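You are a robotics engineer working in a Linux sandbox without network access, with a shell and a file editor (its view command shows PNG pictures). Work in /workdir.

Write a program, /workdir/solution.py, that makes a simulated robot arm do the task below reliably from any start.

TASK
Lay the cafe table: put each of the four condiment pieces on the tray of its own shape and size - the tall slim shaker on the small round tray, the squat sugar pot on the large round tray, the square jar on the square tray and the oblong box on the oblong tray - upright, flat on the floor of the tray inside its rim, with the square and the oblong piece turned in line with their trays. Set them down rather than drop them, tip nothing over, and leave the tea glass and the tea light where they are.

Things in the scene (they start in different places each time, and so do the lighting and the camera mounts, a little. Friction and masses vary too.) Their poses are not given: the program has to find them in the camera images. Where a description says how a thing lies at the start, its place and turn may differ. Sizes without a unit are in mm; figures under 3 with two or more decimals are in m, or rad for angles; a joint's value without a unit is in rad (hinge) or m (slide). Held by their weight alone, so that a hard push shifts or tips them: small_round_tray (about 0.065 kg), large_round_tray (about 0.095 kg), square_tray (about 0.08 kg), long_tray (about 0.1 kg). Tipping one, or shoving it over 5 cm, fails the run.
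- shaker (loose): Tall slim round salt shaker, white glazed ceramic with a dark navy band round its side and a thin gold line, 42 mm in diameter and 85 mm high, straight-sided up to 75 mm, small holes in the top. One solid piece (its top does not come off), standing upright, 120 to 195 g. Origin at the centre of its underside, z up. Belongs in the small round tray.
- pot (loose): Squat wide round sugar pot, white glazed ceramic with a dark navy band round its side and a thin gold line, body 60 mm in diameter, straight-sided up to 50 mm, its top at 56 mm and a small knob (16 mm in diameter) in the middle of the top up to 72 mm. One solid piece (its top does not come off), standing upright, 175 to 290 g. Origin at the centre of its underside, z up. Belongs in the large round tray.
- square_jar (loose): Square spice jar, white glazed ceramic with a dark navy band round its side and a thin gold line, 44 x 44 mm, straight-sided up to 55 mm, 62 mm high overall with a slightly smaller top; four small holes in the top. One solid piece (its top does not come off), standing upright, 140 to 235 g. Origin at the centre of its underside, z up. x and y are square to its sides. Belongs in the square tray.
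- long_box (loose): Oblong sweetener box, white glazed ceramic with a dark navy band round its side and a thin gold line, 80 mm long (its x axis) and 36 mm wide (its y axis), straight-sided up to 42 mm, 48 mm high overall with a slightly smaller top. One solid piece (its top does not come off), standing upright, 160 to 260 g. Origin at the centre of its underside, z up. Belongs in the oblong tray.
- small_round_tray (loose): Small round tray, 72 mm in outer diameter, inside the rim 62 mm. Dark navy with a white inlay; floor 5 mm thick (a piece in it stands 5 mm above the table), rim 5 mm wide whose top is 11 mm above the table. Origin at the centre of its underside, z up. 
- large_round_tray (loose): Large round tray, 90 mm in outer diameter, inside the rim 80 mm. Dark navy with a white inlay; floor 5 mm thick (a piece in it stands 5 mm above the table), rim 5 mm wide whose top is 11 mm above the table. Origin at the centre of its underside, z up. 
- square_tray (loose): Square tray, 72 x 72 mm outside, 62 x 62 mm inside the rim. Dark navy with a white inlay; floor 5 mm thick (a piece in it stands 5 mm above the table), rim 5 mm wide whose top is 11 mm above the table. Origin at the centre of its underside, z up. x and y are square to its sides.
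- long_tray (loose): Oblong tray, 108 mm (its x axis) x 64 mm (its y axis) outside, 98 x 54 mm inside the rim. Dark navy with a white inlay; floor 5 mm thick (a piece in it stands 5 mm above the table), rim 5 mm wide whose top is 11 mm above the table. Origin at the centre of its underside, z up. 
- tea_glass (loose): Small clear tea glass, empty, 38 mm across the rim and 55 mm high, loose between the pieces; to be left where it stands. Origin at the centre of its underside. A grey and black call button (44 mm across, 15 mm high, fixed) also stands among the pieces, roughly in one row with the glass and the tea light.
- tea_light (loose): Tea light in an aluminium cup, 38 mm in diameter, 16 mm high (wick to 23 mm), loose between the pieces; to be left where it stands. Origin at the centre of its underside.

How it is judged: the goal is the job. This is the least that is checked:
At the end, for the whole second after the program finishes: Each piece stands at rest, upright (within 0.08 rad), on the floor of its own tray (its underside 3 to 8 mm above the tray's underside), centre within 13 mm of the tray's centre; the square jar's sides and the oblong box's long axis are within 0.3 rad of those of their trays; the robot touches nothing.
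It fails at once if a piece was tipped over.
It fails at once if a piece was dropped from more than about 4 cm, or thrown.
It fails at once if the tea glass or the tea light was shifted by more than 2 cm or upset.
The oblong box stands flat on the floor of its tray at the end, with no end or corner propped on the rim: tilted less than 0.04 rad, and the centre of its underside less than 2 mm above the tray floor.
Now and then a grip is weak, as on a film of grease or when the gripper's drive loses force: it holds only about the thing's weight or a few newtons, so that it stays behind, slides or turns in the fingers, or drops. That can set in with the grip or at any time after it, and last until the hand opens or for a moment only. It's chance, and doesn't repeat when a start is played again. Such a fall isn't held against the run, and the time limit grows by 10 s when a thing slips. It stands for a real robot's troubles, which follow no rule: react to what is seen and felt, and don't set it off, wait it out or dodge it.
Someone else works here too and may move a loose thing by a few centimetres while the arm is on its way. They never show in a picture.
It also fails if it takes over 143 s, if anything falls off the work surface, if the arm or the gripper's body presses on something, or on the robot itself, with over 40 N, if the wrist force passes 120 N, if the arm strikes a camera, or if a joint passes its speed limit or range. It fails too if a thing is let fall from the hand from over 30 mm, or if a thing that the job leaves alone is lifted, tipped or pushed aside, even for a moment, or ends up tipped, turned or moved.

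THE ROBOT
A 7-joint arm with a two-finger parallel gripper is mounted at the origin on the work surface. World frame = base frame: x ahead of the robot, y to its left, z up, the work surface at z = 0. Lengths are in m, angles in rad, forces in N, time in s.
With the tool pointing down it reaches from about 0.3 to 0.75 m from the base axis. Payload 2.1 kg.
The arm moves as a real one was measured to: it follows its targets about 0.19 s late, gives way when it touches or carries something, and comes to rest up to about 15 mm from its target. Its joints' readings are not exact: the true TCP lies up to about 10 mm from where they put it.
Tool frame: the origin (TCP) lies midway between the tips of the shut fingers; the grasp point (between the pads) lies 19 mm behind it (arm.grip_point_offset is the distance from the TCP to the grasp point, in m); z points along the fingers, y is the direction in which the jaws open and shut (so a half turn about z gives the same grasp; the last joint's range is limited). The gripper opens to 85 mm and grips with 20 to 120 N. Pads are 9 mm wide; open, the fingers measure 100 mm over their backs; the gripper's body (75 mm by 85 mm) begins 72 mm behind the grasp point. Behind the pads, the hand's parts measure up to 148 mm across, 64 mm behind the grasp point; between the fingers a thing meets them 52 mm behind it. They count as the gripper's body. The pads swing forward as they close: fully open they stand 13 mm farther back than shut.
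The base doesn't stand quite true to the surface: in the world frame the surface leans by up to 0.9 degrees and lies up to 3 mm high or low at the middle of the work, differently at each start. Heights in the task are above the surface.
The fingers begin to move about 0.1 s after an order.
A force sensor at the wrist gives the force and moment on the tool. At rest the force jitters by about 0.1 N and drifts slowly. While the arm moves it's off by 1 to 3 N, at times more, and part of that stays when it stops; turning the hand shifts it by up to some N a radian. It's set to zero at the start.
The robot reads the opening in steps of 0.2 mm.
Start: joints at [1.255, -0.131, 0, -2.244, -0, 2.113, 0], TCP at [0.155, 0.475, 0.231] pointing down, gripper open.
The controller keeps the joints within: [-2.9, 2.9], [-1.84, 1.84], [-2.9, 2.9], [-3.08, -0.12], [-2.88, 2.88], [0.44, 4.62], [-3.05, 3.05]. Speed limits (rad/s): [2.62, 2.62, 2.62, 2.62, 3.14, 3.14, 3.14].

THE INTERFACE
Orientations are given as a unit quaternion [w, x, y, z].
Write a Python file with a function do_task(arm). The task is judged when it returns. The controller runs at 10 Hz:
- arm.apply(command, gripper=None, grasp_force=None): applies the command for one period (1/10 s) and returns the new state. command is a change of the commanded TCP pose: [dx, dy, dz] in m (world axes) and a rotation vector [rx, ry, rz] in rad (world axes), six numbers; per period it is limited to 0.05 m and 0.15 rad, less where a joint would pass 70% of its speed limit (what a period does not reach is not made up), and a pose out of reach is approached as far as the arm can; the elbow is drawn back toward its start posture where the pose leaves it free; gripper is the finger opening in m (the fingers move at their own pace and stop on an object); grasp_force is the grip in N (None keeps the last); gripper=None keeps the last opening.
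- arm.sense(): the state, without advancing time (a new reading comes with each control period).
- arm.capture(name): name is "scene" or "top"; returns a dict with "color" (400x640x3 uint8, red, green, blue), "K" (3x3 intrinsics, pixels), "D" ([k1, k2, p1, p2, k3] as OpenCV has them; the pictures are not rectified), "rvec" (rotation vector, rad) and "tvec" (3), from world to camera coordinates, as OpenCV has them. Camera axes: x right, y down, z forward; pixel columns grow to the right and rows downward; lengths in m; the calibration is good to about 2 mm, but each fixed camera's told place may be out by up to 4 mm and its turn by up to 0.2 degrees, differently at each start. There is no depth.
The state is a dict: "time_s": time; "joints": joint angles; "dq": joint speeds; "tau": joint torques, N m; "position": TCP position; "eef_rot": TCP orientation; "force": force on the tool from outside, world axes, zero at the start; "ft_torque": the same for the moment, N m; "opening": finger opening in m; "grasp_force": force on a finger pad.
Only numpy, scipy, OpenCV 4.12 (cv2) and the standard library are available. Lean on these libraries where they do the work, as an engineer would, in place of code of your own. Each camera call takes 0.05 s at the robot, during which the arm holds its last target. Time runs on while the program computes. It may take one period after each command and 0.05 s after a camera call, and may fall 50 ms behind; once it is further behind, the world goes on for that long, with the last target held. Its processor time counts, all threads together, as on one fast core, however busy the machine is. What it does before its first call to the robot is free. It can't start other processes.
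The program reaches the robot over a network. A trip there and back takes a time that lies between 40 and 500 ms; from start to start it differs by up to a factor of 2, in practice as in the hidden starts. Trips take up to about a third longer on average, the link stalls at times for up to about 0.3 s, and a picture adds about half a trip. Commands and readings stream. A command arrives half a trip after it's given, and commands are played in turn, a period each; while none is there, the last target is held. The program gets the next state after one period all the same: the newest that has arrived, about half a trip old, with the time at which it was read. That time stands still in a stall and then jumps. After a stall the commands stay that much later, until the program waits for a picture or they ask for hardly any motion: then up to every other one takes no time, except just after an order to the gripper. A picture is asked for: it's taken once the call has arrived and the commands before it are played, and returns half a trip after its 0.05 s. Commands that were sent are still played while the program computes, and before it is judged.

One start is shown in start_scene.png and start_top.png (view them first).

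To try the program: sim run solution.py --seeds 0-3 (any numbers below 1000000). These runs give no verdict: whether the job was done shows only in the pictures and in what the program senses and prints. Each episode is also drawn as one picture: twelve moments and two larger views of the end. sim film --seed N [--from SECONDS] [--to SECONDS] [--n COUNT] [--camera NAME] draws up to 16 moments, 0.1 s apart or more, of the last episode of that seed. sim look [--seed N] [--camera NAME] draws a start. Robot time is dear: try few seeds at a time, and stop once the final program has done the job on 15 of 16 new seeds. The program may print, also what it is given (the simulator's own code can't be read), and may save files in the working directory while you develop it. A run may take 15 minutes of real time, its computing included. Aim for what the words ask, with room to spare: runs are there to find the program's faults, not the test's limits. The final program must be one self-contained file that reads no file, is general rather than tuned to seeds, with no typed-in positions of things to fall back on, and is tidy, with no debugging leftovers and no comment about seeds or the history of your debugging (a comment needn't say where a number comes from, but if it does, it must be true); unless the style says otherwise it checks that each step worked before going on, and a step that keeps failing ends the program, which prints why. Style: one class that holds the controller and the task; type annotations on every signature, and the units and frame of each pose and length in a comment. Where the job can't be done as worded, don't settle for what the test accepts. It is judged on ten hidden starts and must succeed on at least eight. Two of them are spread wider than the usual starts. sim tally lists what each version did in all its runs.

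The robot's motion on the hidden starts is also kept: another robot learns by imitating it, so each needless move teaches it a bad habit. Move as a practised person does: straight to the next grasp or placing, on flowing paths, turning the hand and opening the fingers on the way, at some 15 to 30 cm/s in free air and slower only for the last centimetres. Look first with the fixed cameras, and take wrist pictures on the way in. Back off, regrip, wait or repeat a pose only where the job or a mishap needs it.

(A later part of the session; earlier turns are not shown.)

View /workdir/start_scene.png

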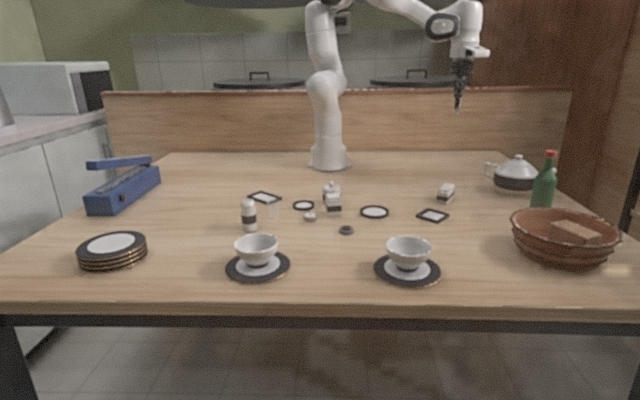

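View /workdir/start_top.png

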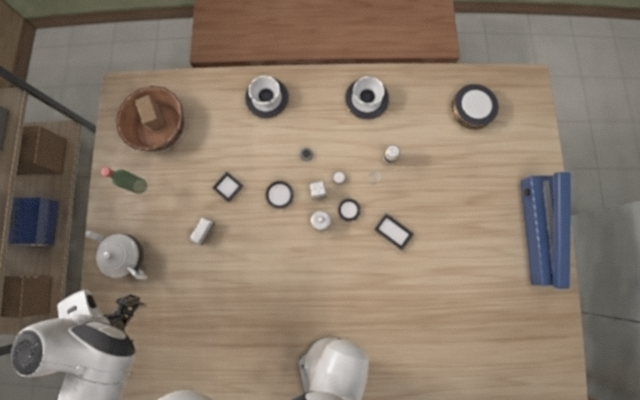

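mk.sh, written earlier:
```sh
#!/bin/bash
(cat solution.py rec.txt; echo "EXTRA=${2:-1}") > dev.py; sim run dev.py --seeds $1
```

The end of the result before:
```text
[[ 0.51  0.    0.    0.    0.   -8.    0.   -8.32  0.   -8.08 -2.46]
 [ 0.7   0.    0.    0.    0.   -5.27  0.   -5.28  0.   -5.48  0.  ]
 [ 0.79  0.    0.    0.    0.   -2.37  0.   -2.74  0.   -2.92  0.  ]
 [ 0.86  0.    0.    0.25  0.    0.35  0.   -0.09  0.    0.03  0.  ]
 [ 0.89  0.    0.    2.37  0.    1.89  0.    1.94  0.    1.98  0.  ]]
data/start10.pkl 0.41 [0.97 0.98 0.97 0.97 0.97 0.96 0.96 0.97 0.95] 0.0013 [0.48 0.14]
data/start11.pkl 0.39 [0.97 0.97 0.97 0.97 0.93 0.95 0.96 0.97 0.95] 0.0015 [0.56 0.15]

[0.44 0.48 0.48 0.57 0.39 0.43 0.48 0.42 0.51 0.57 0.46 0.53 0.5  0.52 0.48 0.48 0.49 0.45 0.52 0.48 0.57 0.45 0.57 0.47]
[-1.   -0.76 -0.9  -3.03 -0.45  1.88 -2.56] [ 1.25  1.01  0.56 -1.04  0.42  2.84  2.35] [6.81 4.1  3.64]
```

```bash
cd /workdir && cat -n solution.py | sed -n 1,420p
```

```bash
cd /workdir && cat -n solution.py | sed -n 421,760p
```

```bash
cd /workdir && cat -n solution.py | sed -n '761,$p'; cat mk.sh; cat rec.txt
```

```text
     1	"""Lay the cafe table: set each of four condiment pieces down on its own tray.
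     2	
     3	Things are found by fitting drawings of their known shapes to the two fixed cameras' pictures.
     4	The same pictures show the gripper and the round cap on the wrist, from which a Kalman filter
     5	learns, during the job, the errors of the joint readings and the cameras and the table's lean.
     6	
     7	Units are m, rad, N and s; "px" marks pixels. Frames:
     8	  world  the robot's base frame
     9	  table  z = 0 on the work surface, x and y as the top camera sees the world's
    10	  tool   origin at the TCP, z along the fingers, y along the jaws' travel
    11	A "pose" is [x, y, z, yaw] in the table frame (m, rad): of the centre of a thing's underside,
    12	or of the TCP with the hand pointing down. A "frame" is a 4x4 transform (m). A "twist" is a
    13	shift (m) followed by a rotation vector (rad).
    14	"""
    15	from __future__ import annotations
    16	
    17	from collections import deque
    18	from collections.abc import Callable, Iterable, Sequence
    19	from functools import lru_cache
    20	from itertools import permutations
    21	from types import SimpleNamespace as Record
    22	from typing import Any
    23	
    24	import cv2
    25	import numpy as np
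    26	from scipy.interpolate import CubicHermiteSpline
    27	from scipy.optimize import least_squares, linear_sum_assignment
    28	from scipy.spatial.transform import Rotation
    29	
    30	Array = np.ndarray
    31	Body = list[tuple[Array, tuple[int, int, int]]]  # convex solids (m) and paints, in drawing order
    32	Flat = tuple[float, Body]  # a body in a picture: its distance (m) and its polygons (px)
    33	Box = tuple[int, int, int, int]  # left, top, right, bottom (px)
    34	Locator = Callable[[Array], Array]  # a point (table frame, m) as a function of the unknown errors
    35	
    36	cv2.setNumThreads(1)
    37	
    38	# ---------------------------------------------------------------- the things
    39	
    40	# Paints: how much of a pixel is white top, white side and dark.
    41	TOP, SIDE, DARK = (255, 0, 0), (0, 255, 0), (0, 0, 255)
    42	GREY, SHADED = (30, 50, 150), (120, 40, 95)
    43	
    44	# Sizes in m in the thing's own frame. period: the turn (rad) that leaves it alike, 0 if round;
    45	# wall, band, lid: heights of the straight side's end, the dark band and the top;
    46	# tips: height of the fingertips when they grip it; weight: its middling weight (N).
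    47	SHAPES = {
    48	    "long_tray": Record(size=(0.108, 0.064), height=0.011, period=np.pi),
    49	    "large_round_tray": Record(size=(0.090, 0.090), height=0.011, period=0.0),
    50	    "square_tray": Record(size=(0.072, 0.072), height=0.011, period=np.pi / 2),
    51	    "small_round_tray": Record(size=(0.072, 0.072), height=0.011, period=0.0),
    52	    "long_box": Record(size=(0.080, 0.036), height=0.048, period=np.pi, wall=0.042,
    53	                       band=(0.0127, 0.0248), lid=0.048, tips=0.015, weight=2.1),
    54	    "pot": Record(size=(0.060, 0.060), height=0.072, period=0.0, wall=0.050,
    55	                  band=(0.0156, 0.0318), lid=0.056, tips=0.020, weight=2.3),
    56	    "square_jar": Record(size=(0.044, 0.044), height=0.062, period=np.pi / 2, wall=0.055,
    57	                         band=(0.0185, 0.0338), lid=0.062, tips=0.021, weight=1.8),
    58	    "shaker": Record(size=(0.042, 0.042), height=0.085, period=0.0, wall=0.075,
    59	                     band=(0.0252, 0.0464), lid=0.085, tips=0.037, weight=1.5),
    60	    "tea_light": Record(size=(0.038, 0.038), height=0.023, period=0.0),
    61	    "button": Record(size=(0.044, 0.044), height=0.015, period=0.0),
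    62	    "tea_glass": Record(size=(0.038, 0.038), height=0.055, period=0.0),
    63	}
    64	TRAY_OF = {"shaker": "small_round_tray", "pot": "large_round_tray",
    65	           "square_jar": "square_tray", "long_box": "long_tray"}
    66	PIECES, TRAYS = tuple(TRAY_OF), tuple(TRAY_OF.values())
    67	LOOK_ALIKES = ("square_jar", "shaker", "tea_light")  # much the same from above
    68	TRAY_FLOOR, TRAY_RIM = 0.005, 0.005  # m: thickness of the floor, width of the rim
    69	WORK_AREA = np.array([[0.25, -0.5], [0.79, 0.5]])  # corners of what is searched, table frame, m
    70	CROCKERY_HEIGHT = 0.064  # m, of the cups that stand between the scene camera and the work
    71	
    72	# ---------------------------------------------------------------- the robot
    73	
    74	PERIOD = 0.1  # s
    75	# Modified Denavit-Hartenberg rows: a (m), d (m), alpha (rad).
    76	LINKS = ((0, 0.333, 0), (0, 0, -np.pi / 2), (0, 0.316, np.pi / 2), (0.0825, 0, np.pi / 2),
    77	         (-0.0825, 0.384, -np.pi / 2), (0, 0, np.pi / 2), (0.088, 0, np.pi / 2))
    78	FLANGE, TOOL_LENGTH = 0.107, 0.2984  # m along the last joint's axis
    79	MAX_OPENING = 0.085  # m
    80	GRIP_FORCE, FIRM_GRIP = 50.0, 41.0  # N: as ordered; the least that the pads read in a sound grip
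    81	SPEED_LIMITS = np.array([2.62] * 4 + [3.14] * 3)  # rad/s
    82	WRIST_RANGE = 2.3  # rad, the part of the last joint's range that plans use
    83	CAP_RADIUS, CAP_TILT = 0.033, 0.25  # m, rad: the dark cap on top of the wrist
    84	CAP_CENTRE = (0.088, 0.073, 0.0)  # m, in the frame of link 6
    85	HAND_CENTRE = np.array([0.0, 0.0, -0.085])  # m, tool frame: the middle of the gripper's outline
    86	
    87	# The arm follows its targets like springs and dampers at the joints (N m/rad, N m s/rad) and
    88	# at the flange (N/m, N m/rad; N s/m, N m s/rad), against dry friction and a steady load (N m).
    89	JOINT_SPRING, JOINT_DAMPER = np.array([40, 30, 50, 25, 35, 25, 10.0]), np.array([5, 6, 6, 5, 3, 2, 1.0])
    90	FLANGE_SPRING, FLANGE_DAMPER = np.repeat([380.0, 14.0], 3), np.repeat([34.0, 1.9], 3)
    91	FRICTION = np.array([0.6, 1.0, 0.7, 0.8, 0.8, 0.75, 0.33])
    92	STEADY_LOAD = np.array([0.0, -0.88, -0.4, 0.26, 0.1, 0.0, -0.08])
    93	ELBOW_RETURN = 0.057 * np.array([0, 0, 1, 0, 1, 0, 0])  # share per period by which it swings back
    94	# The shares of these that the commands make up for; the arm's momentum does the rest.
    95	DAMPING_LEAD, FRICTION_LEAD = 0.5, np.array([1, 1, 0.3, 1, 1, 1])
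    96	TRIM_GAIN, TRIM_LIMIT = 0.08, 0.012  # per period, m: the feedback on what error is left
    97	TWIST_SCALE = np.repeat([1.0, 0.2], 3)  # m per m and m per rad, to compare twists
    98	
    99	# ---------------------------------------------------------------- the motion
   100	
   101	TRAVEL_SPEED, RISE_SPEED, APPROACH_SPEED, TOUCH_SPEED = 0.28, 0.22, 0.14, 0.035  # m/s
   102	TURN_SPEED = 1.0  # rad/s
   103	BASE_BERTH = 0.42  # m from the base's axis; nearer than this the elbow swings wide
   104	HEADROOM = 0.018  # m between the lowest part of hand or load and what it passes over
   105	HOVER_OVER_PIECE, HOVER_OVER_TRAY = 0.018, 0.034  # m, at which the last picture is taken
   106	GRIP_PLAY, RELEASE_PLAY = 0.028, 0.018  # m by which the open jaws are wider than the piece
   107	LONGEST_SLIDE = 0.03  # m that a piece can slide down and still be held
   108	ATTEMPTS = 4
   109	
   110	# ---------------------------------------------------------------- calibration and pictures
   111	
   112	# Unknown errors: the table's height (m) and lean (rad); shift (m) and turn (rad) of each
   113	# camera; offsets of the joint readings (rad). ERROR_SPREAD holds their standard deviations.
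   114	TABLE_ERROR, JOINT_ERROR = slice(0, 3), slice(15, 22)
   115	CAMERA_ERROR = {"top": slice(3, 9), "scene": slice(9, 15)}
   116	ERROR_SPREAD = np.r_[0.004, 0.008, 0.008, ([0.0025] * 3 + [0.002] * 3) * 2, [0.005] * 7]
   117	
   118	# A picture is reduced to two features per pixel, brightness and blueness, both relative to the
   119	# bare wood. COLOURS holds the usual features of each paint, NOISE their scatter.
   120	COLOURS = {"top": np.array([[1.28, 0.33], [0.94, 0.07], [0.06, 0.0]]),
   121	           "scene": np.array([[1.18, 0.24], [0.93, 0.09], [0.35, 0.0]])}
   122	WOOD, NOISE = np.array([1.0, 0.0]), np.array([0.14, 0.05])
   123	BLUR = {"top": 1.27, "scene": 0.83}  # px
   124	SUPERSAMPLING = 4
   125	PICTURE_AGE = 0.067  # s by which a picture is older than the reading after it, besides half a trip
   126	PRESENT, CERTAIN = 0.65, 0.85  # agreement with a picture: a thing is there; and needs no closer look
   127	
   128	
   129	# ---------------------------------------------------------------- geometry
   130	
   131	def rigid(shift: Sequence[float], turn: Sequence[float] = (0.0, 0.0, 0.0)) -> Array:
   132	    """The frame of a shift (m) and a rotation vector (rad)."""
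   133	    frame = np.eye(4)
   134	    frame[:3, :3] = cv2.Rodrigues(np.array(turn, float))[0]
   135	    frame[:3, 3] = shift
   136	    return frame
   137	
   138	
   139	def upright(pose: Array) -> Array:
   140	    """The frame of a thing that stands at a pose."""
   141	    return rigid(pose[:3], (0, 0, pose[3]))
   142	
   143	
   144	def downward(pose: Array) -> Array:
   145	    """The tool frame of the hand pointing down at a pose."""
   146	    return upright(pose) @ np.diag([1.0, -1.0, -1.0, 1.0])
   147	
   148	
   149	def pose_of(frame: Array) -> Array:
   150	    """The pose of a frame, with the heading of its x axis as the yaw."""
   151	    return np.r_[frame[:3, 3], np.arctan2(frame[1, 0], frame[0, 0])]
   152	
   153	
   154	def raised(pose: Array, z: float) -> Array:
   155	    """A pose put at the height z (table frame, m)."""
   156	    return np.r_[pose[:2], z, pose[3]]
   157	
   158	
   159	def transform(frame: Array, points: Array) -> Array:
   160	    """Points (m) given in a frame, in that frame's parent."""
   161	    return points @ frame[:3, :3].T + frame[:3, 3]
   162	
   163	
   164	def twist(start: Array, end: Array) -> Array:
   165	    """The twist, in the parent's axes, from one frame to another."""
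   166	    turn = Rotation.from_matrix(end[:3, :3] @ start[:3, :3].T).as_rotvec()
   167	    return np.r_[end[:3, 3] - start[:3, 3], turn]
   168	
   169	
   170	def displaced(frame: Array, motion: Array) -> Array:
   171	    """A frame moved by a twist."""
   172	    result = rigid(frame[:3, 3] + motion[:3], motion[3:])
   173	    result[:3, :3] = result[:3, :3] @ frame[:3, :3]
   174	    return result
   175	
   176	
   177	def wrap(angle: float | Array, period: float) -> float | Array:
   178	    """The smallest turn (rad) equal to an angle under a symmetry; none for a round thing."""
   179	    return (angle + period / 2) % period - period / 2 if period else 0.0 * angle
   180	
   181	
   182	def slopes(function: Callable[[Array], Array], at: Array, steps: Array) -> Array:
   183	    """A Jacobian by central differences, with steps that can span a drawing's pixels."""
   184	    return np.column_stack([(function(at + step) - function(at - step)) / (2 * step.sum())
   185	                            for step in np.diag(steps)])
   186	
   187	
   188	def grid(low: Array, high: Array, pitch: float) -> Array:
   189	    """Points on the table (table frame, m) that fill a rectangle."""
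   190	    return np.mgrid[low[0]:high[0]:pitch, low[1]:high[1]:pitch, 0:1].reshape(3, -1).T
   191	
   192	
   193	def in_work_area(points: Array) -> Array:
   194	    """Which points (table frame, m) lie where the job's things can be."""
   195	    inside = (points[..., :2] > WORK_AREA[0]) & (points[..., :2] < WORK_AREA[1])
   196	    return inside.all(axis=-1) & (np.linalg.norm(points[..., :2], axis=-1) < 0.84)
   197	
   198	
   199	def link_frames(joints: Array) -> Array:
   200	    """The world frames of the seven links and of the tool at these joint angles (rad)."""
   201	    frame, frames = np.eye(4), []
   202	    for (a, d, alpha), c, s in zip(LINKS, np.cos(joints), np.sin(joints)):
   203	        ca, sa = np.cos(alpha), np.sin(alpha)
   204	        frame = frame @ np.array([[c, -s, 0, a], [s * ca, c * ca, -sa, -d * sa],
   205	                                  [s * sa, c * sa, ca, d * ca], [0, 0, 0, 1]])
   206	        frames.append(frame)
   207	    return np.array(frames + [frame @ rigid((0, 0, TOOL_LENGTH))])
   208	
   209	
   210	def arm_jacobian(links: Array, reach: float = TOOL_LENGTH) -> Array:
   211	    """World twist per joint angle of the point `reach` (m) along the last joint's axis."""
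   212	    point = links[6, :3, 3] + reach * links[6, :3, 2]
   213	    return np.c_[np.cross(links[:7, :3, 2], point - links[:7, :3, 3]), links[:7, :3, 2]].T
   214	
   215	
   216	def solve_joints(joints: Array, tool: Array, rounds: int) -> Array:
   217	    """Joint angles (rad) near the given ones that bring the tool to a frame (world)."""
   218	    for _ in range(rounds):
   219	        links = link_frames(joints)
   220	        joints = joints + np.linalg.pinv(arm_jacobian(links), 0.01) @ twist(links[7], tool)
   221	    return joints
   222	
   223	
   224	def progress(distance: float, speed: float, ramp: int) -> Array:
   225	    """The share of a move done after each period, with smooth ramps of `ramp` periods."""
   226	    cruise = np.ones(max(1, int(np.ceil(abs(distance) / (speed * PERIOD)))))
   227	    steps = np.convolve(cruise, np.sin(np.pi * (np.arange(ramp) + 0.5) / ramp))
   228	    return np.cumsum(steps) / steps.sum()
   229	
   230	
   231	def delayed(shares: Array, delay: int, length: int) -> Array:
   232	    """A move's progress, begun `delay` periods late and continued to `length` periods."""
   233	    return np.r_[np.zeros(delay), shares, np.ones(length - delay - len(shares))]
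   234	
   235	
   236	def route(start: Array, goal: Array, shares: Array) -> Array:
   237	    """Poses at shares of the way between two: straight, but bent round the base if need be."""
   238	    ends = np.array([start[0] + 1j * start[1], goal[0] + 1j * goal[1]])
   239	
   240	    def curve(share: Array, bend: float) -> Array:
   241	        """Points x + iy (table frame, m) between the straight line and the arc about the base."""
   242	        return (1 - bend) * (ends[0] + share * (ends[1] - ends[0])) + bend * ends[0] * (ends[1] / ends[0]) ** share
   243	
   244	    berth = min(BASE_BERTH, *np.abs(ends)) - 0.01
   245	    bend = next(bend for bend in np.linspace(0, 1, 11) if np.abs(curve(np.linspace(0, 1, 21), bend)).min() > berth)
   246	    poses, points = start + shares[:, None] * (goal - start), curve(shares, bend)
   247	    return np.c_[points.real, points.imag, poses[:, 2:]]
   248	
   249	
   250	# ---------------------------------------------------------------- shapes
   251	
   252	def outline(size: Sequence[float], period: float, z: float, inset: float = 0.0) -> Array:
   253	    """Sixteen points round a circle or a rectangle at height z, in the thing's frame (m)."""
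   254	    angles = np.arange(16) * np.pi / 8
   255	    unit = 1.01 * np.c_[np.cos(angles), np.sin(angles)]
   256	    if period:
   257	        unit /= np.abs(unit).max(axis=1, keepdims=True)
   258	    return np.c_[unit * (np.array(size) / 2 - inset), np.full(len(unit), z)]
   259	
   260	
   261	@lru_cache(maxsize=None)
   262	def thing_model(name: str) -> Body:
   263	    """How a thing looks, in its own frame (m); the insets allow for round edges and glare."""
   264	    shape = SHAPES[name]
   265	
   266	    def solid(*levels: tuple[float, float]) -> Array:
   267	        """The corners of outlines at these heights and insets (m)."""
   268	        rings = [outline(shape.size, shape.period, *level) for level in levels]
   269	        return np.vstack([ring[2::4] if shape.period else ring for ring in rings])
   270	
   271	    if name in TRAYS:
   272	        return [(solid((0.0006, 0.002), (shape.height, 0.002)), DARK), (solid((TRAY_FLOOR, 0.009)), TOP)]
   273	    if name == "tea_light":
   274	        return [(solid((0, 0.001), (0.016, 0.001)), SIDE), (solid((0.016, 0.003)), TOP)]
   275	    if name == "button":
   276	        return [(solid((0, 0.001), (0.010, 0.001)), GREY), (solid((0.010, 0.011), (0.015, 0.011)), DARK)]
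   277	    foot, low, high, wall = ((z, 0.0012) for z in (0, *shape.band, shape.wall))
   278	    lid = (shape.lid, 0.0025 if shape.period else 0.004)
   279	    body = [(solid(foot, low), SIDE), (solid(low, high), DARK), (solid(high, wall), SIDE),
   280	            (solid((shape.wall, 0.0022), lid), TOP)]
   281	    if shape.height > shape.lid:
   282	        body.append((solid((shape.lid, 0.024), (shape.height, 0.024)), TOP))
   283	    return body
   284	
   285	
   286	def tip_setback(opening: float) -> float:
   287	    """How far (m) behind the TCP the fingertips stand at an opening (m)."""
   288	    return 0.013 * (max(opening, 0.0) / MAX_OPENING) ** 2.3
   289	
   290	
   291	def hand_model(opening: float) -> list[Body]:
   292	    """How the gripper looks at an opening (m): its trunk and two fingers, tool frame (m)."""
   293	
   294	    def slab(depth: float, *corners: Sequence[float]) -> Array:
   295	        """A plate with these (y, z) corners, `depth` to each side in x; mm in, m out."""
   296	        return np.array([[x, y, z] for y, z in corners for x in (-depth, depth)]) / 1e3
   297	
   298	    share = opening / MAX_OPENING
   299	    tip = 1e3 * np.array([opening / 2, -tip_setback(opening)])
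   300	    swing = np.array([20.9 * share - 16.0 * share ** 2, -26.3 * share])
   301	    knuckle, heel, elbow = tip + (6.8, -54), tip + (30, -62.3), swing + (60.7, -103.1)
   302	    finger = [(slab(4.5, *(tip + [(0, -50), (5, -50), (0, -1), (2, -1)])), SIDE),
   303	              (slab(5.1, knuckle, *(tip + [(9.1, -18.9), (11.3, -23.6), (12.7, -58)])), DARK),
   304	              (slab(8.5, knuckle, heel, tip + (17.2, -69.3)), DARK),
   305	              (slab(10.7, heel, elbow, tip + (21.8, -68.8), swing + (48.4, -101)), DARK),
   306	              (slab(0.8, elbow, swing + (50.1, -84.5), (34.9, -125.7), (26.6, -124.3)), DARK),
   307	              (slab(11.5, knuckle, tip + (12.4, -59.6), (-1.8, -126.6), (19.7, -115.5)), DARK)]
   308	    barrel = np.vstack([outline((0.0706, 0.0706), 0, z) for z in (-0.19, -0.1415)])
   309	    palm = np.r_[slab(14.3, (-25.6, -91), (25.6, -91)),
   310	                 slab(7.3, (-41.2, -131.5), (41.2, -131.5), (0, -151.5))]
   311	    return [[(barrel, DARK), (palm, DARK)], finger,
   312	            [(points * (1, -1, 1), paint) for points, paint in finger]]
   313	
   314	
   315	def placed(frame: Array, body: Body) -> Body:
   316	    """A body given in a frame, in that frame's parent."""
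   317	    return [(transform(frame, points), paint) for points, paint in body]
   318	
   319	
   320	def standing(name: str, pose: Array) -> Body:
   321	    """How a thing looks at a pose, in the table frame (m)."""
   322	    return placed(upright(pose), thing_model(name))
   323	
   324	
   325	def hand_parts(opening: float, load: Record | None = None) -> Array:
   326	    """Fingers, knuckles and load as rows of half length, half width, height over the TCP (m)."""
   327	    back = tip_setback(opening)
   328	    parts = [(0.007, opening / 2 + 0.011, back), (0.018, 0.074, 0.056 + back)]
   329	    if load:
   330	        parts.append((*np.array(SHAPES[load.name].size) / 2, -load.drop))
   331	    return np.array(parts)
   332	
   333	
   334	def gaps(path: Array, parts: Array, poses: dict[str, Array]) -> tuple[Array, Array]:
   335	    """For each hand pose, hand part and point round the things: the level gap between part and
   336	    point (m), and the TCP height (table frame, m) at which the part just passes over it."""
   337	    points = np.vstack([transform(upright(pose), outline(shape.size, shape.period, shape.height))
   338	                        for name, pose in poses.items() for shape in [SHAPES[name]]])
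   339	    local = (points[:, :2] - path[:, None, :2]) @ (1, 1j) * np.exp(-1j * path[:, 3:])
   340	    along, across = (np.maximum(np.abs(axis)[:, None] - half[:, None], 0)
   341	                     for axis, half in ((local.real, parts[:, 0]), (local.imag, parts[:, 1])))
   342	    return np.hypot(along, across), points[:, 2] - parts[:, 2:]
   343	
   344	
   345	def passing_height(path: Array, parts: Array, poses: dict[str, Array], margin: float) -> Array:
   346	    """The TCP height (table frame, m) at each pose that clears all things within `margin` (m)."""
   347	    gap, height = gaps(path, parts, poses)
   348	    return np.where(gap < margin, height, 0.0).max(axis=(1, 2))
   349	
   350	
   351	def crowding(path: Array, parts: Array, poses: dict[str, Array]) -> Array:
   352	    """A cost, in m of detour, for each hand pose that comes close to a thing."""
   353	    gap, height = gaps(path, parts, poses)
   354	    room = np.where(height > path[:, 2, None, None] - 0.006, gap, 1.0).min(axis=(1, 2))
   355	    return 2000 * np.maximum(0.022 - room, 0) ** 2
   356	
   357	
   358	def grip_height(name: str) -> float:
   359	    """The TCP's height (m) over the underside of a piece that it grips."""
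   360	    return SHAPES[name].tips - tip_setback(SHAPES[name].size[1])
   361	
   362	
   363	def jaw_opening(name: str, play: float) -> float:
   364	    """The opening (m) that leaves some play (m) round a piece."""
   365	    return min(SHAPES[name].size[1] + play, MAX_OPENING)
   366	
   367	
   368	def hand_poses(name: str, pose: Array) -> Array:
   369	    """The hand poses that hold a piece standing at a pose and suit the last joint's range."""
   370	    pitch = SHAPES[name].period or np.pi / 12
   371	    bearing = np.arctan2(pose[1], pose[0])
   372	    turns = np.arange(-12, 13) * pitch + wrap(pose[3] - bearing, pitch)
   373	    return np.array([[*pose[:2], pose[2] + grip_height(name), bearing + turn]
   374	                     for turn in turns[np.abs(turns) < WRIST_RANGE]])
   375	
   376	
   377	# ---------------------------------------------------------------- pictures
   378	
   379	def project(view: Record, points: Array) -> Array:
   380	    """Where points of the table frame (m) appear in a view (px)."""
   381	    in_camera = transform(view.frame, np.atleast_2d(points))
   382	    return cv2.projectPoints(in_camera, np.zeros(3), np.zeros(3), view.K, view.D)[0][:, 0]
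   383	
   384	
   385	def back_project(view: Record, pixels: Array, z: float) -> Array:
   386	    """The points at height z (table frame, m) that appear at these pixels."""
   387	    rays = cv2.undistortPoints(np.array(pixels, float).reshape(-1, 1, 2), view.K, view.D)[:, 0]
   388	    camera = np.linalg.inv(view.frame)
   389	    rays = np.c_[rays, np.ones(len(rays))] @ camera[:3, :3].T
   390	    return camera[:3, 3] + rays * (z - camera[2, 3]) / rays[:, 2:]
   391	
   392	
   393	def pixel_size(view: Record, point: Array) -> float:
   394	    """What a pixel measures (m) at a point of the table frame (m)."""
   395	    return transform(view.frame, point)[2] / view.K[0, 0]
   396	
   397	
   398	def features(colour: Array, wood: Array) -> Array:
   399	    """Brightness and blueness of each pixel, relative to the wood."""
   400	    return cv2.transform((colour / wood).astype(np.float32), np.array([[1 / 3] * 3, [-1, 0, 1]]))
   401	
   402	
   403	def wood_colour(view: Record, colour: Array) -> Array:
   404	    """The colour that bare wood has, or would have, at each pixel of a picture."""
   405	    samples = project(view, grid(*WORK_AREA, 0.03)).astype(np.float32)
   406	    typical = np.median(cv2.remap(colour, samples[None], None, cv2.INTER_NEAREST)[0], axis=0)
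   407	    brightness, blueness = cv2.split(features(cv2.GaussianBlur(colour, (0, 0), 1), typical))
   408	    is_wood = (np.abs(blueness) < 0.07 * brightness) & (brightness > 0.5)
   409	    weight = cv2.erode(is_wood.astype(np.float32), np.ones((3, 3)))
   410	    total = cv2.GaussianBlur(colour * weight[..., None], (0, 0), 10) + 1e-3 * typical
   411	    return total / (cv2.GaussianBlur(weight, (0, 0), 10)[..., None] + 1e-3)
   412	
   413	
   414	def flatten(view: Record, body: Body) -> Flat:
   415	    """A body (table frame, m) as a view shows it."""
   416	    points = np.vstack([points for points, _ in body])
   417	    pixels = project(view, points).astype(np.float32)
   418	    parts = np.split(pixels, np.cumsum([len(points) for points, _ in body])[:-1])
   419	    polygons = [(cv2.convexHull(part)[:, 0], paint) for part, (_, paint) in zip(parts, body)]
   420	    distance = np.linalg.norm(transform(view.frame, points.mean(axis=0)))
```

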